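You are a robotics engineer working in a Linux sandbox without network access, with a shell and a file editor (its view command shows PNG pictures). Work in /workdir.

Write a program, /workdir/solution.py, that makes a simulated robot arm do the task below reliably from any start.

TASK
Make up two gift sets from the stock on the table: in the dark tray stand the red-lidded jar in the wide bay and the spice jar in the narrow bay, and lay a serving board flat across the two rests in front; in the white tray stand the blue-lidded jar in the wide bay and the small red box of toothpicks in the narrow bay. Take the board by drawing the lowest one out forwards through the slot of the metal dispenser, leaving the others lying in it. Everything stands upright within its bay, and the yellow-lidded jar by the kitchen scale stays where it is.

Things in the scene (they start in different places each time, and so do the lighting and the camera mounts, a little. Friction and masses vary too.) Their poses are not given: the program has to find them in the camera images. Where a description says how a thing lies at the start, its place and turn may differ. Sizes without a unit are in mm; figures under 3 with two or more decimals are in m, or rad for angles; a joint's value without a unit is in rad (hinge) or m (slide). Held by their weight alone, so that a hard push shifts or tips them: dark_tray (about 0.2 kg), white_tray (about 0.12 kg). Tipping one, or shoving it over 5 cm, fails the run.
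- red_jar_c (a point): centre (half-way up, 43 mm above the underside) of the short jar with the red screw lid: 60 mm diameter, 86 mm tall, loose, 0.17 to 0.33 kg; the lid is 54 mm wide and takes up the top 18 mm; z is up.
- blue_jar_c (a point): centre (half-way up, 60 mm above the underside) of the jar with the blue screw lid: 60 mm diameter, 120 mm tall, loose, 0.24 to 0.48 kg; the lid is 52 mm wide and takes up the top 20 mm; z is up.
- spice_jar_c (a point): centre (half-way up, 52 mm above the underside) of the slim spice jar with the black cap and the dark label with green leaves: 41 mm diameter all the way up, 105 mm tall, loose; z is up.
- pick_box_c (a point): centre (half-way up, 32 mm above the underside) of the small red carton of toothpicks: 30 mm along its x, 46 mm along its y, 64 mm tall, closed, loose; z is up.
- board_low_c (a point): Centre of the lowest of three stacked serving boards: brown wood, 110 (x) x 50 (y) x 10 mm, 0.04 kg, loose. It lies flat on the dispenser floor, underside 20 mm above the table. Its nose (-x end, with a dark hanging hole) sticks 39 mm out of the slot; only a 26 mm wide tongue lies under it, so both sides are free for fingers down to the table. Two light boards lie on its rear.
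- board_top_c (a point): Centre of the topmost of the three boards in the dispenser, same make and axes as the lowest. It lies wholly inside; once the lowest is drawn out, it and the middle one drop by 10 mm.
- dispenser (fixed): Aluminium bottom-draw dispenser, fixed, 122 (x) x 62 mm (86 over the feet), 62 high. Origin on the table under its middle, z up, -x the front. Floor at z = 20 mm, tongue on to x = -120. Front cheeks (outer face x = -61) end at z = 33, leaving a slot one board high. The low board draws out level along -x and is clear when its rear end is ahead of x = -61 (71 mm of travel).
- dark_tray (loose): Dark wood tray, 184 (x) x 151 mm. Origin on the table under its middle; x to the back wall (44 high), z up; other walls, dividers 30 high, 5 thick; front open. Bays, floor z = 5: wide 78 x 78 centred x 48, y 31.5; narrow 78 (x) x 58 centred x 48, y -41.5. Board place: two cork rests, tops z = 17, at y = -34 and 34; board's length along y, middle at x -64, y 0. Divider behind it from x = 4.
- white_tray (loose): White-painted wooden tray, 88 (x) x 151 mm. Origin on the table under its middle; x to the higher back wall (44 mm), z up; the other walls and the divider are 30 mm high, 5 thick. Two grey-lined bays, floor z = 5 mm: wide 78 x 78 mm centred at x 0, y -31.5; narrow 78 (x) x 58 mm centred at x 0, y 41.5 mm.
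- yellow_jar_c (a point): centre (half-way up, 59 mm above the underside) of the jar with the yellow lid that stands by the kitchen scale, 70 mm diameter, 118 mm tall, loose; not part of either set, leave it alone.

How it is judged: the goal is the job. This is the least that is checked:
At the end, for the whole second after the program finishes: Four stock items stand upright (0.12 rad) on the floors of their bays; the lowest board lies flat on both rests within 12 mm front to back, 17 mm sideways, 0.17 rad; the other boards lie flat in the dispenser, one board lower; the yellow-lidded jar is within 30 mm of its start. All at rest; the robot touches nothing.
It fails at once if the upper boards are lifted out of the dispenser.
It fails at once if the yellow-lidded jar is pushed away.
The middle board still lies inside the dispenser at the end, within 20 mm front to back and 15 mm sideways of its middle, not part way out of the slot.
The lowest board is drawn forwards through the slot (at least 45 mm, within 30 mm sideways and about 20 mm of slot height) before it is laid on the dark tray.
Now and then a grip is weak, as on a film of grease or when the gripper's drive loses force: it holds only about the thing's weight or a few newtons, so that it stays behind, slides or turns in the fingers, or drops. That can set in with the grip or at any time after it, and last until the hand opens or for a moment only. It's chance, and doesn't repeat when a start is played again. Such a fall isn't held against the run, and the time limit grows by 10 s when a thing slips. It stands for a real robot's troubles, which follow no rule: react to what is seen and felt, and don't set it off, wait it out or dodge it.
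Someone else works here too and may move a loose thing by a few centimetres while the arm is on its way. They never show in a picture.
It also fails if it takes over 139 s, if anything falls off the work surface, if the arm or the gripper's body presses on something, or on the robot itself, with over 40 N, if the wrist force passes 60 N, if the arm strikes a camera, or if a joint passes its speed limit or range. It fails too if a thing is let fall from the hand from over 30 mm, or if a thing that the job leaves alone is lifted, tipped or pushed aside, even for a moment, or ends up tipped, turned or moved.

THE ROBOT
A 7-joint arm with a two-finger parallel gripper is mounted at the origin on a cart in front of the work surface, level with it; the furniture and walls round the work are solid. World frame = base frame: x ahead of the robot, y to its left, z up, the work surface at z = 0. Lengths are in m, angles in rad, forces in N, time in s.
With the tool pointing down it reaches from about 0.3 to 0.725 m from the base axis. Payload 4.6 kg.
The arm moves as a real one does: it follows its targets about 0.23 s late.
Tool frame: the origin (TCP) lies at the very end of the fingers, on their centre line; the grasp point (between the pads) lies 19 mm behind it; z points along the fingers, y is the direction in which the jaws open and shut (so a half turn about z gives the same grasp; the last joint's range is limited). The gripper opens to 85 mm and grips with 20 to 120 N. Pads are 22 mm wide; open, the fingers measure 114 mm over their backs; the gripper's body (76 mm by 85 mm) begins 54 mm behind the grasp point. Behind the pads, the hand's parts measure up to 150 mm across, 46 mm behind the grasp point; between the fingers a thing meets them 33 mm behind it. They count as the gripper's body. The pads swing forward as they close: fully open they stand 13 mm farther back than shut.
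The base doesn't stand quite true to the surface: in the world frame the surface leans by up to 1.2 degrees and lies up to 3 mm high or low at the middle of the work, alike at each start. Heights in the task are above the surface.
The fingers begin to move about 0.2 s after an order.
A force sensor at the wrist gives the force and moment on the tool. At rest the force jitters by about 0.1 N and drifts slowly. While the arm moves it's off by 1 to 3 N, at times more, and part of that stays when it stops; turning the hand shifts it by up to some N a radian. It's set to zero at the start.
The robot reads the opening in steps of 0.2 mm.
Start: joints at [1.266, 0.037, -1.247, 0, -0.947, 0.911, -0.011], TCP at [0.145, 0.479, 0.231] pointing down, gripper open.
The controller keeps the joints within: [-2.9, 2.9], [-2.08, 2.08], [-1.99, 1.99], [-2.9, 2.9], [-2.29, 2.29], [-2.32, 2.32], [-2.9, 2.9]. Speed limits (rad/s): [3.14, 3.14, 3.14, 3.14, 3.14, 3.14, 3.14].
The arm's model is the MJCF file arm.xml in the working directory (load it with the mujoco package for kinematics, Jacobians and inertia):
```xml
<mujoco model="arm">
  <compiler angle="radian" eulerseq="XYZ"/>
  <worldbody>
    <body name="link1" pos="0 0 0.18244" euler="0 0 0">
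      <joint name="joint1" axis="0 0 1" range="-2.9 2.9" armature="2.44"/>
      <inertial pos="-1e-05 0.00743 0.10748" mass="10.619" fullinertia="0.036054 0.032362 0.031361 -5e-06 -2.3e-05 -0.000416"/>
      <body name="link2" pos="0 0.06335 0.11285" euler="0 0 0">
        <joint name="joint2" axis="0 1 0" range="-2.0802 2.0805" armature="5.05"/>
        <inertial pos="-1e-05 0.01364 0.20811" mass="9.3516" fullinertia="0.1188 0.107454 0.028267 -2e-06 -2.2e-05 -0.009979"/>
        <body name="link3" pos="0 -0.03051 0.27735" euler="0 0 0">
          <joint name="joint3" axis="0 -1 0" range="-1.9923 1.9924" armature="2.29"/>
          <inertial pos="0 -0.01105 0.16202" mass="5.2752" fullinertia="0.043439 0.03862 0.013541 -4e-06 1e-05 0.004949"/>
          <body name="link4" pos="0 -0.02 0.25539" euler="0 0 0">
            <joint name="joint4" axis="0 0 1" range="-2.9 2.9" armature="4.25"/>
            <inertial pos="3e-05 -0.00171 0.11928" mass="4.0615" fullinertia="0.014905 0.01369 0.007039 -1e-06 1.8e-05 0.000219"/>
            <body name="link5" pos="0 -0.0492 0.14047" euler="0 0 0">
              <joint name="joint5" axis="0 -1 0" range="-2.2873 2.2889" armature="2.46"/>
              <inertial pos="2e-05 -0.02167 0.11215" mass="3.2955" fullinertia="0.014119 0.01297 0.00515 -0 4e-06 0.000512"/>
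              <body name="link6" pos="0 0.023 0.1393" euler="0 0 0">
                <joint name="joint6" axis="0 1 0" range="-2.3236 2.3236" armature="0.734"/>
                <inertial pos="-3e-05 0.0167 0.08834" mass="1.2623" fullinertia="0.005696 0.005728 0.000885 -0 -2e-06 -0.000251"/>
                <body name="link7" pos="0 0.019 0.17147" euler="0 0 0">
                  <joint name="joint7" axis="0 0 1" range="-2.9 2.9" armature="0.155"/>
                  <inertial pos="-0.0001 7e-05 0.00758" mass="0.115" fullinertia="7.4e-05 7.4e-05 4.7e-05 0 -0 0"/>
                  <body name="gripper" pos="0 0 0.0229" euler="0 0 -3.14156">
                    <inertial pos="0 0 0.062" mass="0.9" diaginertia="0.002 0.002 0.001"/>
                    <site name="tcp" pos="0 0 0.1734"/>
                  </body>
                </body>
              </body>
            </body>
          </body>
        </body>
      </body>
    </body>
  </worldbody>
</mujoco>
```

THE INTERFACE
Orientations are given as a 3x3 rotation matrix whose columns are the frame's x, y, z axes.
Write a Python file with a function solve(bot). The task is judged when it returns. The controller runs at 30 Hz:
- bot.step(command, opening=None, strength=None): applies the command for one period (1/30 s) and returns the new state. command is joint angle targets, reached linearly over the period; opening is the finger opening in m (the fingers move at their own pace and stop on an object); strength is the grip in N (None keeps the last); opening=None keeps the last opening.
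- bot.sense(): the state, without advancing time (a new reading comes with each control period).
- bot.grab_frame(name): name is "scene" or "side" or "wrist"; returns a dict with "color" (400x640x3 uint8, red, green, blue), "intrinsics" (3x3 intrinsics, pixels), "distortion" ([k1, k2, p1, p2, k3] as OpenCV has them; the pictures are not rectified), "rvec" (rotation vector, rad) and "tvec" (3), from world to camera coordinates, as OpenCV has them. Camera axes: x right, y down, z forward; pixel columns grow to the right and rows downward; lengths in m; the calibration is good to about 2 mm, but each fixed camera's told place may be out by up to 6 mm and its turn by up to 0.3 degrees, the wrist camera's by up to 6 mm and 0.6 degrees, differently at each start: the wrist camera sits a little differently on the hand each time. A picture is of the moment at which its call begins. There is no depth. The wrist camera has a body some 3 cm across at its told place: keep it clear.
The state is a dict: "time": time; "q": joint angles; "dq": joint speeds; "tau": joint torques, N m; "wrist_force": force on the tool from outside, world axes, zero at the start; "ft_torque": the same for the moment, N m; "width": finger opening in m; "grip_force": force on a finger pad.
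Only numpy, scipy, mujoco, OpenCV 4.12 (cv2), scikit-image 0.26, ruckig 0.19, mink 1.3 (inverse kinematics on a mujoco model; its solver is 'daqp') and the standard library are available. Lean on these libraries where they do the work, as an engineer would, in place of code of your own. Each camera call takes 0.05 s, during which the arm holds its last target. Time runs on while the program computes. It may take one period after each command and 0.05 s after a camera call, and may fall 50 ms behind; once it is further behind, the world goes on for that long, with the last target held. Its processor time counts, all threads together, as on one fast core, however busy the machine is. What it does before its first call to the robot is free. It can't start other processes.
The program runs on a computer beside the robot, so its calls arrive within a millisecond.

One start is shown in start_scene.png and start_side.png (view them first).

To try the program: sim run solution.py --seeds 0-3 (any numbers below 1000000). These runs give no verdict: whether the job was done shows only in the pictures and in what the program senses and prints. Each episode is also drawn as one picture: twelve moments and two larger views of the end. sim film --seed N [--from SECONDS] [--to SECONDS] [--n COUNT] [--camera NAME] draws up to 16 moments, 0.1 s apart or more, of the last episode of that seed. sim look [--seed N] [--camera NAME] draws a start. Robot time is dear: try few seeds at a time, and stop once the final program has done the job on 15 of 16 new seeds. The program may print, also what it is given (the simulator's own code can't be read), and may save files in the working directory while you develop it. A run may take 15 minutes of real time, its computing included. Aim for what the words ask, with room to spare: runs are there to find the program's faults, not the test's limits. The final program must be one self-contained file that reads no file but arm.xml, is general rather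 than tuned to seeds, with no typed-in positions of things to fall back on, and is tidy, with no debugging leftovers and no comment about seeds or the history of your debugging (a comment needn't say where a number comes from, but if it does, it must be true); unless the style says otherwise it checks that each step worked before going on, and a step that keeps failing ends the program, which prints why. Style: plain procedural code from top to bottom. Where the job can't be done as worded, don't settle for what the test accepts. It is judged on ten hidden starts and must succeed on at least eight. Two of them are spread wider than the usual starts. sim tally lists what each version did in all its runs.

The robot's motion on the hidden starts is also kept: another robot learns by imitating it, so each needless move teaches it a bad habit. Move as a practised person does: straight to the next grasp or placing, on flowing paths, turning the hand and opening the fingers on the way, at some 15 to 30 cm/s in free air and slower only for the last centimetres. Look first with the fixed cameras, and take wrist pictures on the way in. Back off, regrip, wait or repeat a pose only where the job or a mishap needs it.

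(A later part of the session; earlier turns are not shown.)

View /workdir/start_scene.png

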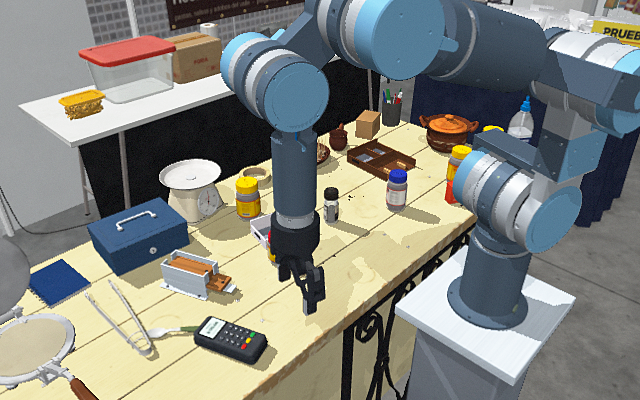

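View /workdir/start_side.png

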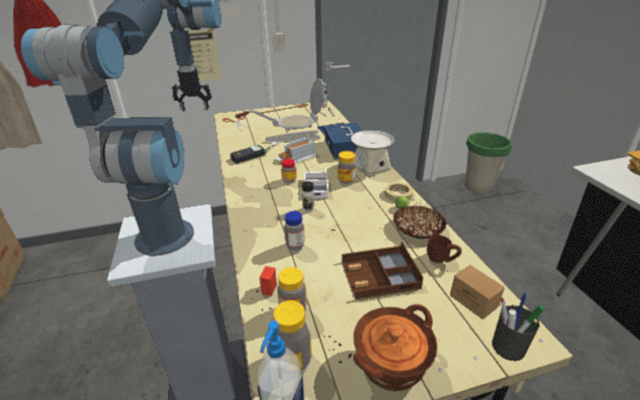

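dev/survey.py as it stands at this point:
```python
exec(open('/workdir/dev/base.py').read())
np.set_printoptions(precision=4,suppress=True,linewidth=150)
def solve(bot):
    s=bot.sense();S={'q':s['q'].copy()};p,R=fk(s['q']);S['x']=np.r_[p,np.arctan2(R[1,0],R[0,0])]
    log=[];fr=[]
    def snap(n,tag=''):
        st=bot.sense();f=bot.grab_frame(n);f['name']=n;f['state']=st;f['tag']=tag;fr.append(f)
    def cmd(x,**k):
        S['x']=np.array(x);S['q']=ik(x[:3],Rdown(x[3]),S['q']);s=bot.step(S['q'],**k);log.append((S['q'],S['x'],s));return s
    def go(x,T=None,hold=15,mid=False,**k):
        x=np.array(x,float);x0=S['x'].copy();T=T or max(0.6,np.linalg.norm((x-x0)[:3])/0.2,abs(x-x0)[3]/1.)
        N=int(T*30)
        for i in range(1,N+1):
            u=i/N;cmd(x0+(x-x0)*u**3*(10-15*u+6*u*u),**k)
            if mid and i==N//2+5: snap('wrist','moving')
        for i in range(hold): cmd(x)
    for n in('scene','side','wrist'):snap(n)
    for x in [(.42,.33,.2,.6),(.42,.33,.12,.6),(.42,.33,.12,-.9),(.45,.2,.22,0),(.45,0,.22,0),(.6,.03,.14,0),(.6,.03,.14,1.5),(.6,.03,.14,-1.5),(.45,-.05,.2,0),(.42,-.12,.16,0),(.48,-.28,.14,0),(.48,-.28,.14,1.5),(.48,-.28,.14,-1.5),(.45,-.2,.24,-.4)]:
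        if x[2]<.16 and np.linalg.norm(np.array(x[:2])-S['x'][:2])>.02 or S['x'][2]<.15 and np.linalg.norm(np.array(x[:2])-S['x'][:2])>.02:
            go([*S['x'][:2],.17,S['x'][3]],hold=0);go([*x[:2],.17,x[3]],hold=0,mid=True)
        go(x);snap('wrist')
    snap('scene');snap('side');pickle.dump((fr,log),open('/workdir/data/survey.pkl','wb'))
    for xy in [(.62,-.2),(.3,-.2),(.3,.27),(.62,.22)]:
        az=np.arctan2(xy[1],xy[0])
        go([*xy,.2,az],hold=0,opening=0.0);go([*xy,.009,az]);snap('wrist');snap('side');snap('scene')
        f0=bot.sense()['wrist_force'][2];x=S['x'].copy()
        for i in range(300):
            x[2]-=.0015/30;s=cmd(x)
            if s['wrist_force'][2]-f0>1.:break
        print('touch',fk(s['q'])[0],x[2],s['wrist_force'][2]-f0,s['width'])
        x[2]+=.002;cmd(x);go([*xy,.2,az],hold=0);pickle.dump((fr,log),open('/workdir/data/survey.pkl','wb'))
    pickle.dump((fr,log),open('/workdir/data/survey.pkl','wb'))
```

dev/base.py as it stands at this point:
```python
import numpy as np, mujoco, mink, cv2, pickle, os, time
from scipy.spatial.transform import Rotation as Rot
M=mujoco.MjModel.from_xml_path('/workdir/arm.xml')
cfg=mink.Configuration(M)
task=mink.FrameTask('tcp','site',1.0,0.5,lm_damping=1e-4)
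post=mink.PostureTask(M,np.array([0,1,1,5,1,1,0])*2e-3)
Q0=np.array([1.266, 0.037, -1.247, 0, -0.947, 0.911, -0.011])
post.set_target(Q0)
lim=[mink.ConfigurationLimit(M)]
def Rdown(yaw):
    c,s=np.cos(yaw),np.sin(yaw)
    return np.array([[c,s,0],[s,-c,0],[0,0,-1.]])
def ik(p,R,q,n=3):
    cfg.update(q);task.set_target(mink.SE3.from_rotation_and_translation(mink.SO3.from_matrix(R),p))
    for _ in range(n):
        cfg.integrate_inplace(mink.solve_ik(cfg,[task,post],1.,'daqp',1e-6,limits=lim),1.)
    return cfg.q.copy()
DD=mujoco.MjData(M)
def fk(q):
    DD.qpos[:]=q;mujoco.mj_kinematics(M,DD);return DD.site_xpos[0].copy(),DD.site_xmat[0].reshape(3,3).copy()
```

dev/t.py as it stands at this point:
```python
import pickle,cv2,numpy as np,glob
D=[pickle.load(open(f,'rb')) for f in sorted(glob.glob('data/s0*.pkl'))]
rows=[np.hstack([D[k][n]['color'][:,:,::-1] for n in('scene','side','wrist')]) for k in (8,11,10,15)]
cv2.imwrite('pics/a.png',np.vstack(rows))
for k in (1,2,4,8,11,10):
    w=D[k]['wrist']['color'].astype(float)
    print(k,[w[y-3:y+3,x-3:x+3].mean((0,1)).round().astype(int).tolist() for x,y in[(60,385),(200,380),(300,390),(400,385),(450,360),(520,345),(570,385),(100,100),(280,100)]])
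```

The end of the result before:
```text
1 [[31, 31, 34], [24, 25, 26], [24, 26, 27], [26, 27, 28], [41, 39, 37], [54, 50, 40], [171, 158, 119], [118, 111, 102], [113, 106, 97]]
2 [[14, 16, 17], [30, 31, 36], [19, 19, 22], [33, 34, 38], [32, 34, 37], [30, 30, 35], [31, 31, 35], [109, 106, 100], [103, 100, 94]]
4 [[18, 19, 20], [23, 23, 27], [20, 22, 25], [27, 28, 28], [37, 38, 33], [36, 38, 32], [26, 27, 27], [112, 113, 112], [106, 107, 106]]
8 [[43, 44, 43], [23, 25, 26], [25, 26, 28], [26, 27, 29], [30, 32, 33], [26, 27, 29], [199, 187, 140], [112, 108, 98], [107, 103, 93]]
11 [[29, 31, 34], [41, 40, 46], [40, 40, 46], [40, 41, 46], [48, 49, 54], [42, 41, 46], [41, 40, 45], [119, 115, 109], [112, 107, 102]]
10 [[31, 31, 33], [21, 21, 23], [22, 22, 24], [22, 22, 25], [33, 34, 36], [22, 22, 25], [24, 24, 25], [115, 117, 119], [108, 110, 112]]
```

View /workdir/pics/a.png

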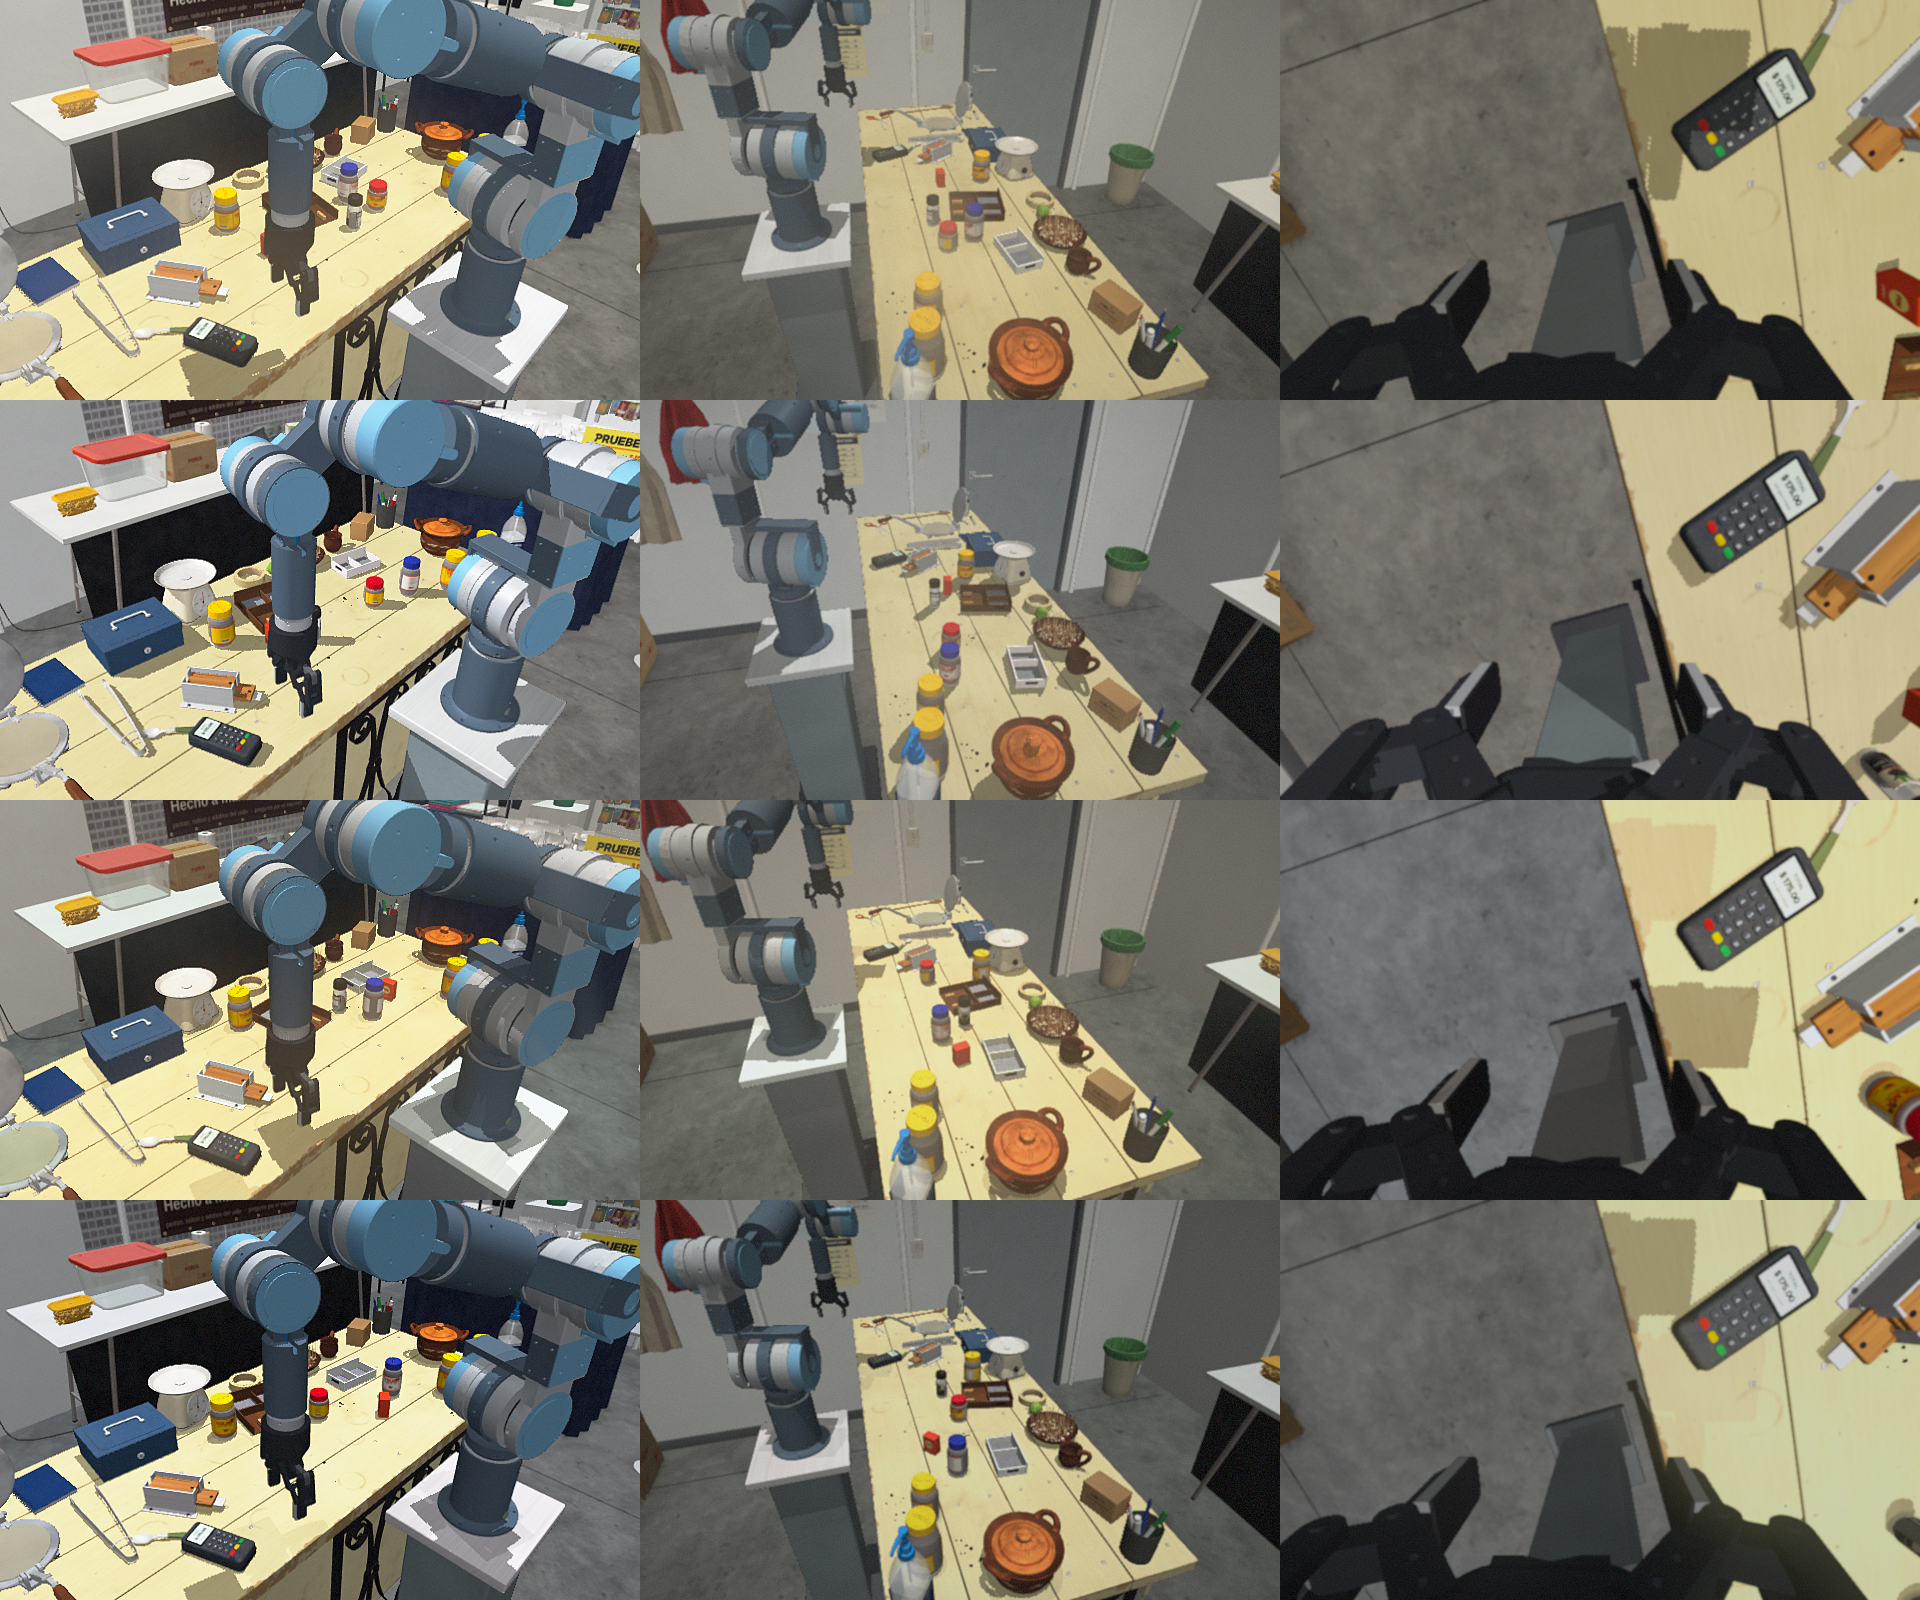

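```bash
cd /workdir; cat > dev/t.py <<'E'
import pickle,cv2,numpy as np,glob
np.set_printoptions(precision=4,suppress=True,linewidth=170)
D=[pickle.load(open(f,'rb')) for f in sorted(glob.glob('data/s0*.pkl'))]
lin=lambda im:(im/255.).astype('f4')**2.2
mask=np.max([cv2.blur(d['wrist']['color'],(5,5)).max(2) for d in D],0)<90
mask[:270]=0;mask=cv2.erode(mask.astype('u1'),np.ones((5,5)))>0
print(mask.sum())
for k in (1,15,4,17,19,13):
    I=lin(D[k]['wrist']['color']);Is=cv2.blur(I,(5,5));out=[]
    for s in (10,15,20,25,30,40,50,70):
        B=cv2.GaussianBlur(I,(0,0),s)
        A=np.c_[B[mask][:,0]-B[mask][:,2],np.ones(mask.sum())];y=Is[mask][:,0]-Is[mask][:,2]
        c,r=np.linalg.lstsq(A,y,rcond=None)[:2];out.append((s,round(c[0],3),round(float(np.sqrt(r[0]/len(y)))*1e3,2)))
    print(k,[tuple(map(float,o)) for o in out])
for n in ('scene','side','wrist'):
  o=[]
  for d in D:
    I=lin(d[n]['color']);B=cv2.GaussianBlur(I,(0,0),30);r=(cv2.blur(I,(3,3))/B).min(2)[B[...,1]>.15]
    o.append(np.percentile(r,[.05,.3,1]))
  print(n);print(np.array(o).T.round(3))
E
python dev/t.py
```

```text
21932
1 [(10.0, 0.343, 2.96), (15.0, 0.265, 2.64), (20.0, 0.234, 2.02), (25.0, 0.208, 1.52), (30.0, 0.185, 1.28), (40.0, 0.153, 1.35), (50.0, 0.132, 1.68), (70.0, 0.105, 2.41)]
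15 [(10.0, 0.498, 1.87), (15.0, 0.293, 1.94), (20.0, 0.217, 1.66), (25.0, 0.174, 1.42), (30.0, 0.145, 1.33), (40.0, 0.112, 1.4), (50.0, 0.094, 1.55), (70.0, 0.076, 1.79)]
4 [(10.0, 0.156, 2.02), (15.0, 0.118, 1.95), (20.0, 0.108, 1.78), (25.0, 0.098, 1.62), (30.0, 0.084, 1.56), (40.0, 0.06, 1.62), (50.0, 0.048, 1.68), (70.0, 0.037, 1.71)]
17 [(10.0, 0.021, 1.46), (15.0, 0.01, 1.47), (20.0, 0.006, 1.47), (25.0, 0.004, 1.48), (30.0, 0.004, 1.48), (40.0, 0.003, 1.48), (50.0, 0.002, 1.48), (70.0, 0.002, 1.48)]
19 [(10.0, 0.023, 1.37), (15.0, 0.007, 1.38), (20.0, 0.003, 1.38), (25.0, 0.002, 1.38), (30.0, 0.001, 1.38), (40.0, 0.0, 1.38), (50.0, -0.0, 1.38), (70.0, -0.001, 1.38)]
13 [(10.0, 0.673, 2.31), (15.0, 0.441, 2.35), (20.0, 0.327, 1.87), (25.0, 0.262, 1.51), (30.0, 0.22, 1.43), (40.0, 0.173, 1.65), (50.0, 0.149, 1.95), (70.0, 0.126, 2.39)]
scene
[[0.    0.    0.    0.    0.    0.    0.    0.    0.    0.    0.    0.    0.    0.    0.    0.    0.    0.    0.    0.   ]
 [0.035 0.    0.002 0.    0.018 0.    0.006 0.033 0.029 0.    0.024 0.    0.    0.028 0.    0.    0.    0.009 0.    0.   ]
 [0.085 0.011 0.011 0.011 0.04  0.004 0.011 0.046 0.06  0.005 0.051 0.011 0.006 0.05  0.01  0.005 0.01  0.021 0.005 0.011]]
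side
[[0.02  0.018 0.023 0.018 0.067 0.014 0.015 0.017 0.053 0.073 0.083 0.024 0.016 0.024 0.021 0.013 0.017 0.019 0.013 0.021]
 [0.031 0.031 0.032 0.028 0.094 0.021 0.026 0.032 0.077 0.086 0.099 0.087 0.022 0.032 0.03  0.025 0.03  0.031 0.022 0.033]
 [0.045 0.047 0.048 0.041 0.105 0.029 0.039 0.056 0.135 0.111 0.124 0.124 0.031 0.047 0.042 0.036 0.048 0.041 0.032 0.047]]
wrist
[[0.011 0.074 0.004 0.    0.014 0.    0.004 0.    0.007 0.043 0.    0.006 0.006 0.02  0.    0.033 0.008 0.016 0.058 0.012]
 [0.021 0.113 0.007 0.025 0.02  0.    0.007 0.    0.011 0.084 0.    0.01  0.011 0.04  0.    0.056 0.012 0.022 0.093 0.019]
 [0.033 0.142 0.019 0.031 0.03  0.003 0.01  0.    0.017 0.122 0.012 0.019 0.017 0.111 0.087 0.081 0.018 0.03  0.122 0.024]]
```

```bash
cd /workdir; cat > dev/t.py <<'E'
exec(open('/workdir/dev/base.py').read())
np.set_printoptions(precision=4,suppress=True,linewidth=170)
fr,log=pickle.load(open('data/survey.pkl','rb'))
for l in log:
    if 44.8<l[2]['time']<45.1: print(l[0],l[2]['q'],l[2]['tau'])
W=[(round(l[2]['time'],2),l[2]['width']) for l in log if 33.3<l[2]['time']<35];print(W)
E
python dev/t.py
python - <<'E'
s=open('/workdir/dev/survey.py').read()
a=s.index("    for x in [(.42");b=s.index("    for xy in")
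s=s[:a]+s[b:]
s=s.replace("(.62,-.2),(.3,-.2),(.3,.27),(.62,.22)","(.33,.33),(.6,.45),(.55,.15),(.3,-0.0),(.7,-.1),(.33,-.15),(.48,-.36)").replace("survey.pkl","probe.pkl").replace(".009,az]",".006,az]").replace(".0015/30",".002/30").replace(".2,az]",".17,az]")
s=s.replace("print('touch',","print('touch',xy,")
open('/workdir/dev/probe.py','w').write(s)
b=open('/workdir/dev/base.py').read().replace("ConfigurationLimit(M)","ConfigurationLimit(M,min_distance_from_limits=0.08)");open('/workdir/dev/base.py','w').write(b)
import pickle,cv2,numpy as np
exec(open('/workdir/dev/geo.py').read().split("for d in D")[0]);src=open('/workdir/dev/geo.py').read();exec(src[src.index('def ortho'):src.index("cv2.imwrite")])
cv2.imwrite('/workdir/pics/o.png',ortho(D[5]['side']))
E
```

View /workdir/pics/o.png

```text
[-0.6036 -0.2864 -1.9923 -0.     -1.0942  0.3415 -0.0157] [-0.6035 -0.2915 -1.9886 -0.     -1.0924  0.3501 -0.0156] [ -2.7534 -26.4835  32.0113  -2.4522   0.6033  -1.1158  -0.223 ]
[-0.6036 -0.2864 -1.9923 -0.     -1.0942  0.3415 -0.0157] [-0.6035 -0.2905 -1.9886 -0.     -1.0928  0.3481 -0.0156] [ -2.7539 -26.1798  29.8519  -2.4466   0.4911  -1.1792  -0.2189]
[-0.6036 -0.2864 -1.9923 -0.     -1.0942  0.3415 -0.0157] [-0.6035 -0.2896 -1.9886 -0.     -1.093   0.3466 -0.0156] [ -2.786  -25.9996  27.4953  -2.4338   0.496   -1.2625  -0.2315]
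[-0.6036 -0.2864 -1.9923 -0.     -1.0942  0.3415 -0.0157] [-0.6036 -0.289  -1.9886 -0.     -1.0933  0.3455 -0.0156] [ -2.7843 -25.8353  25.2326  -2.4323   0.5199  -1.303   -0.2131]
[-0.6036 -0.2864 -1.9923 -0.     -1.0942  0.3415 -0.0157] [-0.6036 -0.2885 -1.9886 -0.     -1.0935  0.3446 -0.0156] [ -2.7775 -25.7213  22.991   -2.4293   0.5144  -1.334   -0.2319]
[-0.6036 -0.2864 -1.9923 -0.     -1.0942  0.3415 -0.0157] [-0.6036 -0.288  -1.9886 -0.     -1.0936  0.3438 -0.0156] [ -2.7741 -25.6041  20.7804  -2.4236   0.497   -1.3617  -0.2332]
[-0.6036 -0.2864 -1.9923 -0.     -1.0942  0.3415 -0.0157] [-0.6036 -0.2877 -1.9886 -0.     -1.0938  0.3433 -0.0156] [ -2.7923 -25.5397  18.5811  -2.4061   0.4771  -1.374   -0.2286]
[(33.32, 0.08547), (33.35, 0.08547), (33.38, 0.08547), (33.57, 0.08547), (33.6, 0.08547), (33.63, 0.08547), (33.67, 0.08547), (33.7, 0.08547), (33.73, 0.08547), (33.77, 0.082005), (33.8, 0.077715), (33.83, 0.07326), (33.87, 0.06864), (33.9, 0.063855), (33.93, 0.05907), (33.97, 0.05412), (34.0, 0.049005), (34.03, 0.04389), (34.07, 0.038775), (34.1, 0.033495), (34.13, 0.028215), (34.17, 0.022935), (34.2, 0.01749), (34.23, 0.01221), (34.27, 0.007095), (34.3, 0.002145), (34.33, 0.000165), (34.37, 0.0), (34.4, 0.0), (34.43, 0.0), (34.47, 0.0), (34.5, 0.0), (34.53, 0.0), (34.57, 0.0), (34.6, 0.0), (34.63, 0.0), (34.67, 0.0), (34.7, 0.0), (34.73, 0.0), (34.77, 0.0), (34.8, 0.0), (34.83, 0.0), (34.87, 0.0), (34.9, 0.0), (34.93, 0.0), (34.97, 0.0)]
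```

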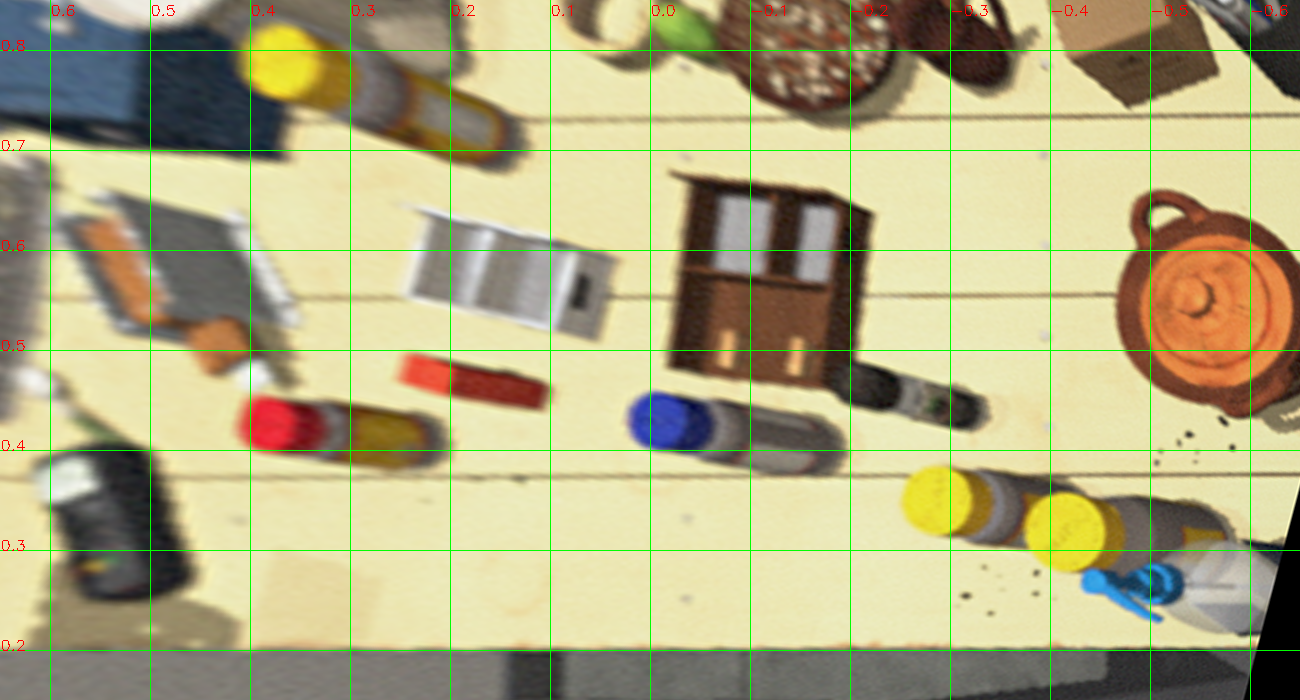

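```bash
cd /workdir; sed -i 's/(.33,.33),(.6,.45),(.55,.15),(.3,-0.0),(.7,-.1),(.33,-.15),(.48,-.36)/(.3,.36),(.56,.27),(.33,.04),(.3,-.24),(.63,-.32)/' dev/probe.py; sim run dev/probe.py --seeds 5
```

```text
seed 5: ran (34.0 s)
  peaks (forces smoothed over 0.04 s; joint_speed as a share of its limit): {'wrist_N': 8.12, 'joint_speed': 0.5}
  printed:
    touch (0.3, 0.36) [ 0.3     0.36   -0.0016] -0.0020666666666666563 2.5384657503277017 0.0
    touch (0.56, 0.27) [ 0.56    0.27   -0.0022] -0.0026666666666666566 2.3907615412157055 0.0
    touch (0.33, 0.04) [0.33   0.04   0.0014] 0.0009333333333333446 3.435510607864121 0.0
    touch (0.3, -0.24) [ 0.3   -0.24   0.004] 0.0035333333333333458 4.376315493875079 0.0
    touch (0.63, -0.32) [ 0.63   -0.3199  0.0027] 0.0022666666666666785 1.5837049681636908 0.0
seed 5 drawn, picture: /workdir/pics/film_23_5.png
1 run
```

```bash
cd /workdir; cat > dev/p1.py <<'E'
"""Make up two gift sets: a board and two jars on the dark tray, a jar and a carton on the white.

Every thing is modelled as a few coloured boxes and cylinders. The fixed cameras find the
models roughly, and the wrist camera keeps fitting them to colour edges while the arm moves.
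Poses are 4x4 matrices in the frame of the work surface; a thing's origin is the middle of its
underside. A hand pose is (x, y, z, yaw, tilt) of the TCP, the tilt being about the jaws' axis.
"""
import itertools

import cv2
import mink
import mujoco
import numpy as np
import ruckig
from scipy.ndimage import gaussian_filter1d
from scipy.spatial.transform import Rotation

cv2.setNumThreads(1)

MM = 0.001
PERIOD = 1 / 30


# ---------------------------------------------------------------- poses

def pose_of(position=(0, 0, 0), rotvec=(0, 0, 0)):
    pose = np.eye(4)
    pose[:3, :3] = cv2.Rodrigues(np.array(rotvec, float))[0]
    pose[:3, 3] = position
    return pose


def flat_pose(x, y, z=0.0, yaw=0.0):
    return pose_of((x, y, z), (0, 0, yaw))


def hand_matrix(hand):
    return flat_pose(*hand[:4]) @ pose_of(rotvec=(0, hand[4], 0)) @ np.diag([1.0, -1, -1, 1])


def apply(pose, points):
    return points @ pose[:3, :3].T + pose[:3, 3]


def unit(vectors):
    return vectors / np.maximum(np.linalg.norm(vectors, axis=-1, keepdims=True), 1e-12)


def heading(vector):
    return np.arctan2(vector[1], vector[0])


def wrap(angle):
    return (angle + np.pi) % (2 * np.pi) - np.pi


def lean(pose):
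    return np.arccos(np.clip(pose[2, 2], -1, 1))


def grid(*axes):
    return np.stack(np.meshgrid(*axes, indexing="ij"), -1).reshape(-1, len(axes))


# How the robot's base stands to the surface, measured by touching it with the fingertips.
SURFACE = pose_of((0, 0, 3.6 * MM), (-0.0093, 0.0060, 0))
BASE = np.linalg.inv(SURFACE)


# ---------------------------------------------------------------- models of the things

COLOURS = range(11)
OTHER, TABLE, RED, ORANGE, BLUE, BLACK, BROWN, WOOD, GREY, YELLOW, UNSEEN = COLOURS


def box(colours, x, y, z):
    low, high = np.array([sorted(x), sorted(y), sorted(z)]).T * MM
    return dict(round=False, colours=colours, centre=(low + high) / 2, half=(high - low) / 2)


def drum(colours, diameter, z):
    return dict(box(colours, (-diameter / 2, diameter / 2), (-diameter / 2, diameter / 2), z),
                round=True)


def both_sides(colours, x, y, z):
    return [box(colours, x, y, z), box(colours, x, (-y[0], -y[1]), z)]


def yellow_jar(diameter, height):
    return [drum([YELLOW], diameter - 8, (height - 22, height)),
            drum([YELLOW, GREY, BLACK, OTHER], diameter, (0, height - 36))]


METAL = [GREY, BLACK]
PARTS = {
    "dispenser": [
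        *both_sides(METAL, (-61, 61), (28, 31), (0, 62)),
        *both_sides(METAL, (-61, 61), (31, 43), (0, 3)),
        *both_sides(METAL, (-61, -58), (11, 28), (33, 62)),
        *both_sides(METAL, (58, 61), (9, 28), (0, 62)),
        box(METAL, (-58, 58), (-28, 28), (0, 20)),
        box([GREY, WOOD], (-100, -58), (-13, 13), (16, 20)),
        box(METAL, (-120, -100), (-13, 13), (16, 20)),
        box([WOOD], (-55, 55), (-25, 25), (30, 50))],
    "board": [box([WOOD], (-55, 55), (-25, 25), (0, 10))],
    "dark_tray": [
        *both_sides([BROWN], (-92, 87), (70.5, 75.5), (0, 30)),
        box([BROWN], (87, 92), (-75.5, 75.5), (0, 44)),
        box([BROWN], (4, 9), (-70.5, 70.5), (0, 30)),
        box([BROWN], (9, 87), (-12.5, -7.5), (0, 30)),
        box([BROWN], (-92, 4), (-70.5, 70.5), (0, 5)),
        box(METAL, (9, 87), (-70.5, 70.5), (0, 5)),
        *both_sides([WOOD], (-82, -46), (29, 39), (5, 17))],
    "white_tray": [
        *both_sides(METAL, (-39, 39), (70.5, 75.5), (0, 30)),
        box(METAL, (39, 44), (-75.5, 75.5), (0, 44)),
        box(METAL, (-44, -39), (-75.5, 75.5), (0, 30)),
        box(METAL, (-39, 39), (7.5, 12.5), (0, 30)),
        box(METAL, (-39, 39), (-70.5, 70.5), (0, 5))],
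    "yellow_jar": yellow_jar(70, 118),
    "other_yellow_jar": yellow_jar(70, 118),
    "red_jar": [drum([RED], 54, (68, 86)),
                drum([YELLOW, GREY, BLACK, WOOD, BROWN, OTHER], 60, (0, 58))],
    "blue_jar": [drum([BLUE], 52, (100, 120)),
                 drum([GREY, BLACK, BROWN, OTHER], 60, (0, 88))],
    "pick_box": [box([ORANGE], (-15, 15), (-23, 23), (0, 64))],
    "spice_jar": [drum([BLACK], 41, (82, 105)),
                  drum([GREY, BLACK, OTHER], 41, (0, 82))],
}
JARS = ("red_jar", "blue_jar", "spice_jar")
ITEMS = JARS + ("pick_box",)
BOARD_IN_SLOT = flat_pose(-45 * MM, 0, 20 * MM)
PLACES = {
    "board": ("dark_tray", flat_pose(-64 * MM, 0, 17 * MM, np.pi / 2)),
    "red_jar": ("dark_tray", flat_pose(48 * MM, 31.5 * MM, 5 * MM)),
    "spice_jar": ("dark_tray", flat_pose(48 * MM, -41.5 * MM, 5 * MM)),
    "blue_jar": ("white_tray", flat_pose(0, -31.5 * MM, 5 * MM)),
    "pick_box": ("white_tray", flat_pose(0, 41.5 * MM, 5 * MM, np.pi / 2)),
}
BOUNDS = {name: (np.min([p["centre"] - p["half"] for p in parts], 0),
                 np.max([p["centre"] + p["half"] for p in parts], 0))
          for name, parts in PARTS.items()}
SIZE = {name: high - low for name, (low, high) in BOUNDS.items()}
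CUBE = grid((-1, 1), (-1, 1), (-1, 1))


def build_scene():
    """A MuJoCo model of the things, for casting rays, and the colours of each of its geoms."""
    spec = mujoco.MjSpec()
    colours = []
    for name, parts in PARTS.items():
        body = spec.worldbody.add_body(name=name, mocap=True)
        for part in parts:
            if part["round"]:
                body.add_geom(type=mujoco.mjtGeom.mjGEOM_CYLINDER, pos=part["centre"],
                              size=[part["half"][0], part["half"][2], 0])
            else:
                body.add_geom(type=mujoco.mjtGeom.mjGEOM_BOX, pos=part["centre"],
                              size=part["half"])
            colours.append(np.isin(COLOURS, part["colours"]))
    colours.append(np.isin(COLOURS, [TABLE]))  # geom -1: a ray that hits no thing
    return spec.compile(), np.array(colours, float)


def part_edges(part):
    """Points along the sharp edges of a part, and the edges' directions there."""
    half = part["half"]
    if part["round"]:
        turn, end = grid(np.linspace(0, 2 * np.pi, 36, endpoint=False), (-1, 1)).T
        points = np.c_[np.cos(turn), np.sin(turn), end]
        along = np.c_[-np.sin(turn), np.cos(turn), 0 * turn]
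    else:
        points, along = [], []
        for axis in range(3):
            count = int(np.sqrt(half[axis] / MM) * 1.6)
            axes = [(-1, 1)] * 3
            axes[axis] = (np.arange(count) + 0.5) * 2 / count - 1
            points.extend(grid(*axes))
            along.extend([np.eye(3)[axis]] * 4 * count)
    return part["centre"] + np.array(points) * half, np.array(along)


SCENE, GEOM_COLOURS = build_scene()
SCENE_DATA = mujoco.MjData(SCENE)
EDGES = {name: [part_edges(part) for part in parts] for name, parts in PARTS.items()}


def cast(poses, eye, points):
    """The geom first met on the way from the eye to each point, and where."""
    SCENE_DATA.mocap_pos[:] = (0, 0, 100)
    for name, pose in poses.items():
        index = SCENE.body(name).mocapid[0]
        SCENE_DATA.mocap_pos[index] = pose[:3, 3]
        mujoco.mju_mat2Quat(SCENE_DATA.mocap_quat[index], pose[:3, :3].flatten())
    mujoco.mj_kinematics(SCENE, SCENE_DATA)
    rays = unit(points - eye)
    geoms, ranges = np.zeros(len(rays), np.int32), np.zeros(len(rays))
    mujoco.mj_multiRay(SCENE, SCENE_DATA, eye.copy(), rays.ravel(), None, True, -1,
                       geoms, ranges, None, len(rays), 5.0)
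    return geoms, np.where(geoms[:, None] < 0, points, eye + rays * ranges[:, None])


# ---------------------------------------------------------------- model of the robot

ARM = mujoco.MjModel.from_xml_path("arm.xml")
ARM.body("link1").pos = apply(BASE, ARM.body("link1").pos)
ARM.body("link1").quat = Rotation.from_matrix(BASE[:3, :3]).as_quat(scalar_first=True)
ARM_DATA = mujoco.MjData(ARM)
OPEN = 85 * MM


def tool_pose(q):
    ARM_DATA.qpos[:] = q
    mujoco.mj_kinematics(ARM, ARM_DATA)
    pose = pose_of(ARM_DATA.site_xpos[0])
    pose[:3, :3] = ARM_DATA.site_xmat[0].reshape(3, 3)
    return pose


def setback(width):
    """How far behind the TCP the fingertips stand at this opening."""
    return 13 * MM * (max(width, 0) / OPEN) ** 2.3


def hand_hulls(width):
    """Corner points, in the tool frame, of convex pieces that cover the fingers and the palm."""
    gap, tip = width / 2 / MM, -setback(width) / MM
    hulls = [grid((-30, 22), (-45, 45), (-95, -74))]
    for side in (-1, 1):
        pad = grid((-13, 13), (side * (gap - 1), side * (gap + 12)), (tip + 2, tip - 38))
        knuckle = grid((-20, 20), (side * (gap + 1), side * (gap + 22)), (tip - 38, tip - 48))
        root = grid((-20, 20), (side * 8, side * 66), (-85,))
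        hulls += [pad, np.r_[knuckle, root]]
    return [hull * MM for hull in hulls]


# ---------------------------------------------------------------- pictures

TABLE_TINT = np.float32([1.06, 1.0, 0.71])
WHITE_LEVEL = 40


def colour_table():
    """The colour class of each 6-bit RGB value, the lit table being WHITE_LEVEL * TABLE_TINT."""
    rgb = np.float32(grid(*[np.arange(64)] * 3)[None] / WHITE_LEVEL)
    hue, sat, val = cv2.cvtColor(rgb, cv2.COLOR_RGB2HSV)[0].T
    hue = np.where(hue > 300, hue - 360, hue)
    rules = {
        BLACK: (val < 0.33) & (sat * val < 0.085),
        TABLE: (hue > 37) & (hue < 75) & (sat > 0.17) & (sat < 0.55) & (val > 0.33),
        RED: (hue > -30) & (hue < 3) & (sat > 0.5),
        ORANGE: (hue >= 3) & (hue < 17) & (sat > 0.7) & (val > 0.25),
        BLUE: (hue > 220) & (hue < 260) & (sat > 0.45),
        WOOD: (hue >= 28) & (hue < 40) & (sat > 0.45) & (val > 0.3),
        BROWN: (hue >= 3) & (hue < 40) & (sat > 0.35),
        YELLOW: (hue >= 40) & (hue < 64) & (sat >= 0.55),
        GREY: (sat <= 0.17) | (hue > 180) & (sat < 0.3),
    }
    return np.select(list(rules.values()), list(rules), OTHER).astype(np.uint8)


COLOUR_TABLE = colour_table()
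LINEAR = np.float32((np.arange(256) / 255) ** 2)


def classify(rgb):
    """Label each pixel, after taking out the lens's glare and the tint of the light."""
    light = cv2.GaussianBlur(cv2.LUT(rgb, LINEAR), (3, 3), 0.6)
    small = cv2.resize(light, None, fx=0.25, fy=0.25, interpolation=cv2.INTER_AREA)
    veil = cv2.GaussianBlur(small, (0, 0), 8)
    bright = veil[..., 1] > 0.45 * veil[..., 1].max()
    darkest = np.percentile((small[bright] / veil[bright]).min(1), 0.2)
    glare = np.clip(darkest - 0.015, 0, 0.2)
    small = np.sqrt(np.maximum(small - glare * veil, 1e-4)).reshape(1, -1, 3)
    hue, sat, val = cv2.cvtColor(small, cv2.COLOR_RGB2HSV)[0].T
    table = small[0, (hue > 36) & (hue < 80) & (sat > 0.14) & (sat < 0.45) & (val > 0.3)]
    if len(table) < 100:
        table = 0.75 * TABLE_TINT[None]
    level = np.percentile(table[:, 1], 75)
    unclipped = table[table[:, 0] <= max(0.9, np.percentile(table[:, 0], 10))]
    tint = np.median(unclipped / unclipped[:, 1:2], 0)
    light = cv2.scaleAdd(cv2.resize(veil, None, fx=4, fy=4), -float(glare), light)
    gains = np.diag(WHITE_LEVEL * TABLE_TINT / (tint * level))
    scaled = cv2.convertScaleAbs(cv2.transform(cv2.sqrt(np.maximum(light, 0)), gains))
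    red, green, blue = (np.int32(c) for c in cv2.split(np.minimum(scaled, 63)))
    return COLOUR_TABLE.take(red << 12 | green << 6 | blue)


def project(view, points):
    image = points @ view["projection"][:, :3].T + view["projection"][:, 3]
    return image[..., :2] / np.maximum(image[..., 2:], 1e-3)


def labels_at(view, pixels):
    rows, columns = view["labels"].shape
    u = np.clip(pixels[..., 0] + 0.5, 0, columns - 1).astype(np.int32)
    v = np.clip(pixels[..., 1] + 0.5, 0, rows - 1).astype(np.int32)
    return view["labels"].take(v * columns + u)


def make_view(frame, state, mount=np.eye(4)):
    """A picture's colour labels and its camera, whose told pose is corrected by mount."""
    camera = BASE @ np.linalg.inv(pose_of(frame["tvec"], frame["rvec"])) @ mount
    lens = frame["intrinsics"]
    labels = classify(cv2.undistort(frame["color"], lens, frame["distortion"]))
    labels[:3] = labels[-3:] = labels[:, :3] = labels[:, -3:] = UNSEEN
    return dict(labels=labels, camera=camera, eye=camera[:3, 3], focal=lens[0, 0],
                projection=lens @ np.linalg.inv(camera)[:3], tool=tool_pose(state["q"]))


def hide(view, points):
    outline = cv2.convexHull(np.int32(np.clip(project(view, points), -5000, 5000)))
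    cv2.fillConvexPoly(view["labels"], outline, UNSEEN)


def hide_robot(view, state, fixed):
    """Mark the pixels that the robot covers as unseen."""
    tool = tool_pose(state["q"])
    for hull in hand_hulls(state["width"]):
        hide(view, apply(tool, hull))
    if fixed:
        ball = unit(grid(*[(-1, 0, 1)] * 3))
        joints = [np.zeros(3), *ARM_DATA.xpos[2:8], apply(tool, np.array([0, 0, -0.09]))]
        radii = (0.11, 0.11, 0.11, 0.09, 0.09, 0.06, 0.055)
        for start, end, radius in zip(joints, joints[1:], radii):
            hide(view, np.r_[start + radius * ball, end + radius * ball])


# ---------------------------------------------------------------- finding and fitting

SCATTER = np.random.default_rng(0).random((160, 3))
ON_TABLE = np.array([0.02, 0.02, 1e-5, 1e-5, 1e-5, 0.3])
ANY_WAY = np.array([0.02, 0.02, 0.01, 0.3, 0.3, 0.3])


def colour_scores(name, pose, shifts, views):
    """How well the thing's colours match the pictures at the pose moved by each shift."""
    low, high = BOUNDS[name]
    points = apply(pose, low - 0.01 + SCATTER * (high - low + 0.02))
    total = np.zeros(len(shifts))
    for view in views:
        geoms, hits = cast({name: pose}, view["eye"], points)
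        inside = geoms >= 0
        own = GEOM_COLOURS[geoms[inside]]
        gains = np.tile(-0.7 * own.max(0), (len(geoms), 1))
        gains[inside] = own * (0.3 + 1.5 / np.sqrt(own.sum(1, keepdims=True))) - 0.3
        gains[inside, TABLE] = -1
        gains[:, UNSEEN] = 0
        u, v, depth = np.float32(view["projection"] @ np.c_[hits, np.ones(len(hits))].T)[
            :, None] + np.float32(view["projection"][:, :3] @ shifts.T)[..., None]
        labels = labels_at(view, np.stack([u, v], -1) / np.maximum(depth, 1e-3)[..., None])
        total += gains.take(labels + np.arange(len(geoms)) * len(COLOURS)).sum(1) / inside.sum()
    return total


def search(name, poses, shifts, views, count=1):
    """The best matches, well apart, among the poses moved by the shifts, as (score, pose)."""
    scores = np.array([colour_scores(name, pose, shifts, views) for pose in poses])
    found = []
    for _ in range(count):
        i, j = np.unravel_index(scores.argmax(), scores.shape)
        found.append((scores[i, j], pose_of(shifts[j]) @ poses[i]))
        scores[:, np.linalg.norm(shifts - shifts[j], axis=1) < 0.05] = -np.inf
    return found


def search_near(name, pose, views, reach, step, turns):
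    span = np.arange(-reach, reach + step / 2, step)
    turned = [pose_of(pose[:3, 3], (0, 0, turn)) @ pose_of(-pose[:3, 3]) @ pose for turn in turns]
    return search(name, turned, grid(span, span, (0.0,)), views)[0]


def outline(name, pose, view, others):
    """The thing's visible colour edges: points, outward directions, and for each the weights
    of the colour classes (+1 for those inside the edge, -1 for those outside)."""
    eye = apply(np.linalg.inv(pose), view["eye"])
    points, along, owners = [], [], []
    first = SCENE.body(name).geomadr[0]
    for geom, (part, edges) in enumerate(zip(PARTS[name], EDGES[name]), first):
        points.extend(edges[0])
        along.extend(edges[1])
        if part["round"] and np.hypot(*eye[:2]) > part["half"][0]:
            side, height = grid((-1, 1), np.linspace(-0.9, 0.9, int(part["half"][2] * 300))).T
            turn = heading(eye) + side * np.arccos(part["half"][0] / np.hypot(*eye[:2]))
            points.extend(part["centre"] + part["half"] * np.c_[np.cos(turn), np.sin(turn), height])
            along.extend([np.array([0.0, 0, 1])] * len(turn))
        owners.extend([geom] * (len(points) - len(owners)))
    points = np.array(points)
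    across = unit(np.cross(np.array(along), points - eye))
    nudge = across * np.linalg.norm(points - eye, axis=1, keepdims=True) * 0.7 / view["focal"]
    geoms, _ = cast({**others, name: pose}, view["eye"],
                    apply(pose, np.r_[points - nudge, points + nudge]))
    left, right = geoms.reshape(2, -1)
    outward = np.where(left == owners, 1, -1)[:, None]
    keep = (((left == owners) | (right == owners))
            & ~(GEOM_COLOURS[left] * GEOM_COLOURS[right]).any(1))
    weights = (GEOM_COLOURS[left] - GEOM_COLOURS[right]) * outward
    return points[keep], (across * outward)[keep], weights[keep]


def match_edges(edges, pose, view, reach):
    """Look across each edge for its change of colour. Returns, for the edges in sight, the
    offsets in pixels, their strengths (0 to 1) and their derivatives by the thing's motion."""
    points, outward = apply(pose, edges[0]), edges[1] @ pose[:3, :3].T
    pixels = project(view, points)
    slope = np.stack([project(view, points + 1e-5 * axis) - pixels for axis in np.eye(3)], 1) / 1e-5
    along = np.einsum("ni,nij->nj", np.cross(outward, points - view["eye"]), slope)
    normal = unit(along[:, ::-1] * (1, -1))
    normal *= np.sign(np.einsum("ni,nij,nj->n", outward, slope, normal))[:, None]
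    steps = np.arange(-reach - 3, reach + 4)
    labels = labels_at(view, pixels[:, None] + steps[:, None] * normal[:, None])
    hidden = cv2.dilate(np.uint8(labels == UNSEEN), np.ones((1, 5))) > 0
    profile = np.take_along_axis(edges[2], labels.astype(int), 1)
    change = np.where(hidden, 0, -1.95 * gaussian_filter1d(profile, 1.5, order=1, mode="nearest"))
    best = 3 + (change * (1 - 0.3 * np.abs(steps) / reach))[:, 3:-3].argmax(1)
    before, peak, after = np.take_along_axis(change, best[:, None] + (-1, 0, 1), 1).T
    offset = steps[best] + np.clip((after - before) / 2 / (2 * peak - before - after + 1e-6), -1, 1)
    push = np.einsum("nij,nj->ni", slope, normal)
    jacobian = np.c_[push, np.cross(points - pose[:3, 3], push)]
    seen = ~hidden[:, reach + 3]
    return offset[seen], np.clip(peak, 0, 1)[seen], jacobian[seen]


def fit_edges(sights, pose, spread, axes=np.eye(3), reaches=(14, 7, 4)):
    """Move the pose until its edges lie on the pictures', sights being (edges, view) pairs.
    spread says how freely it may shift along and turn about the axes. Returns the pose, the
    share of the edges that were found, and the uncertainty left in each direction."""
    basis = np.kron(np.eye(2), axes)
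    prior = np.diag(spread ** -2.0)
    moved = np.zeros(6)
    for reach in reaches:
        offset, strength, jacobian = map(np.concatenate, zip(
            *(match_edges(edges, pose, view, reach) for edges, view in sights)))
        jacobian = jacobian @ basis
        step = np.zeros(6)
        for scale in np.array([1, 0.5, 0.3, 0.3]) * reach:
            weight = (strength > 0.3) * strength / (1 + ((offset - jacobian @ step) / scale) ** 2)
            information = jacobian.T @ (jacobian * weight[:, None]) / 4 + prior
            step = np.linalg.solve(information, jacobian.T @ (weight * offset) / 4 - prior @ moved)
        moved += step
        shift, turn = (basis @ step).reshape(2, 3)
        pose = pose_of(pose[:3, 3] + shift, turn) @ pose_of(-pose[:3, 3]) @ pose
    found = (strength > 0.35) & (np.abs(offset - jacobian @ step) < 2)
    support = found.mean() if len(found) >= 20 else np.nan
    return pose, support, np.sqrt(np.diag(np.linalg.inv(information)))


def fit(name, pose, views, others, spread=ON_TABLE, axes=np.eye(3), reaches=(14, 7, 4)):
    sights = [(outline(name, pose, view, others), view) for view in views]
    return fit_edges(sights, pose, spread, axes, reaches)


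def fit_mount(view, width):
    """The wrist camera's error of pose, from where it sees the open pads against the table."""
    gap, tip = width / 2, -setback(OPEN)
    points, outward = [], []
    for side in (-1, 1):
        path = np.array([(0.011, side * (gap + 0.006), tip), (0.011, side * gap, tip),
                         (-0.011, side * gap, tip), (-0.011, side * gap, tip - 0.018)])
        normals = ((1, 0, 0), (0, -side, 0), (-1, 0, 0))
        for start, end, normal in zip(path, path[1:], normals):
            points.extend(np.linspace(start, end, 12)[2:-2])
            outward.extend([np.cross(end - start, np.cross(normal, end - start))] * 8)
    to_camera = np.linalg.inv(view["camera"]) @ view["tool"]
    points = apply(to_camera, np.array(points))
    outward = unit(np.array(outward)) @ to_camera[:3, :3].T
    return points, outward
E
```

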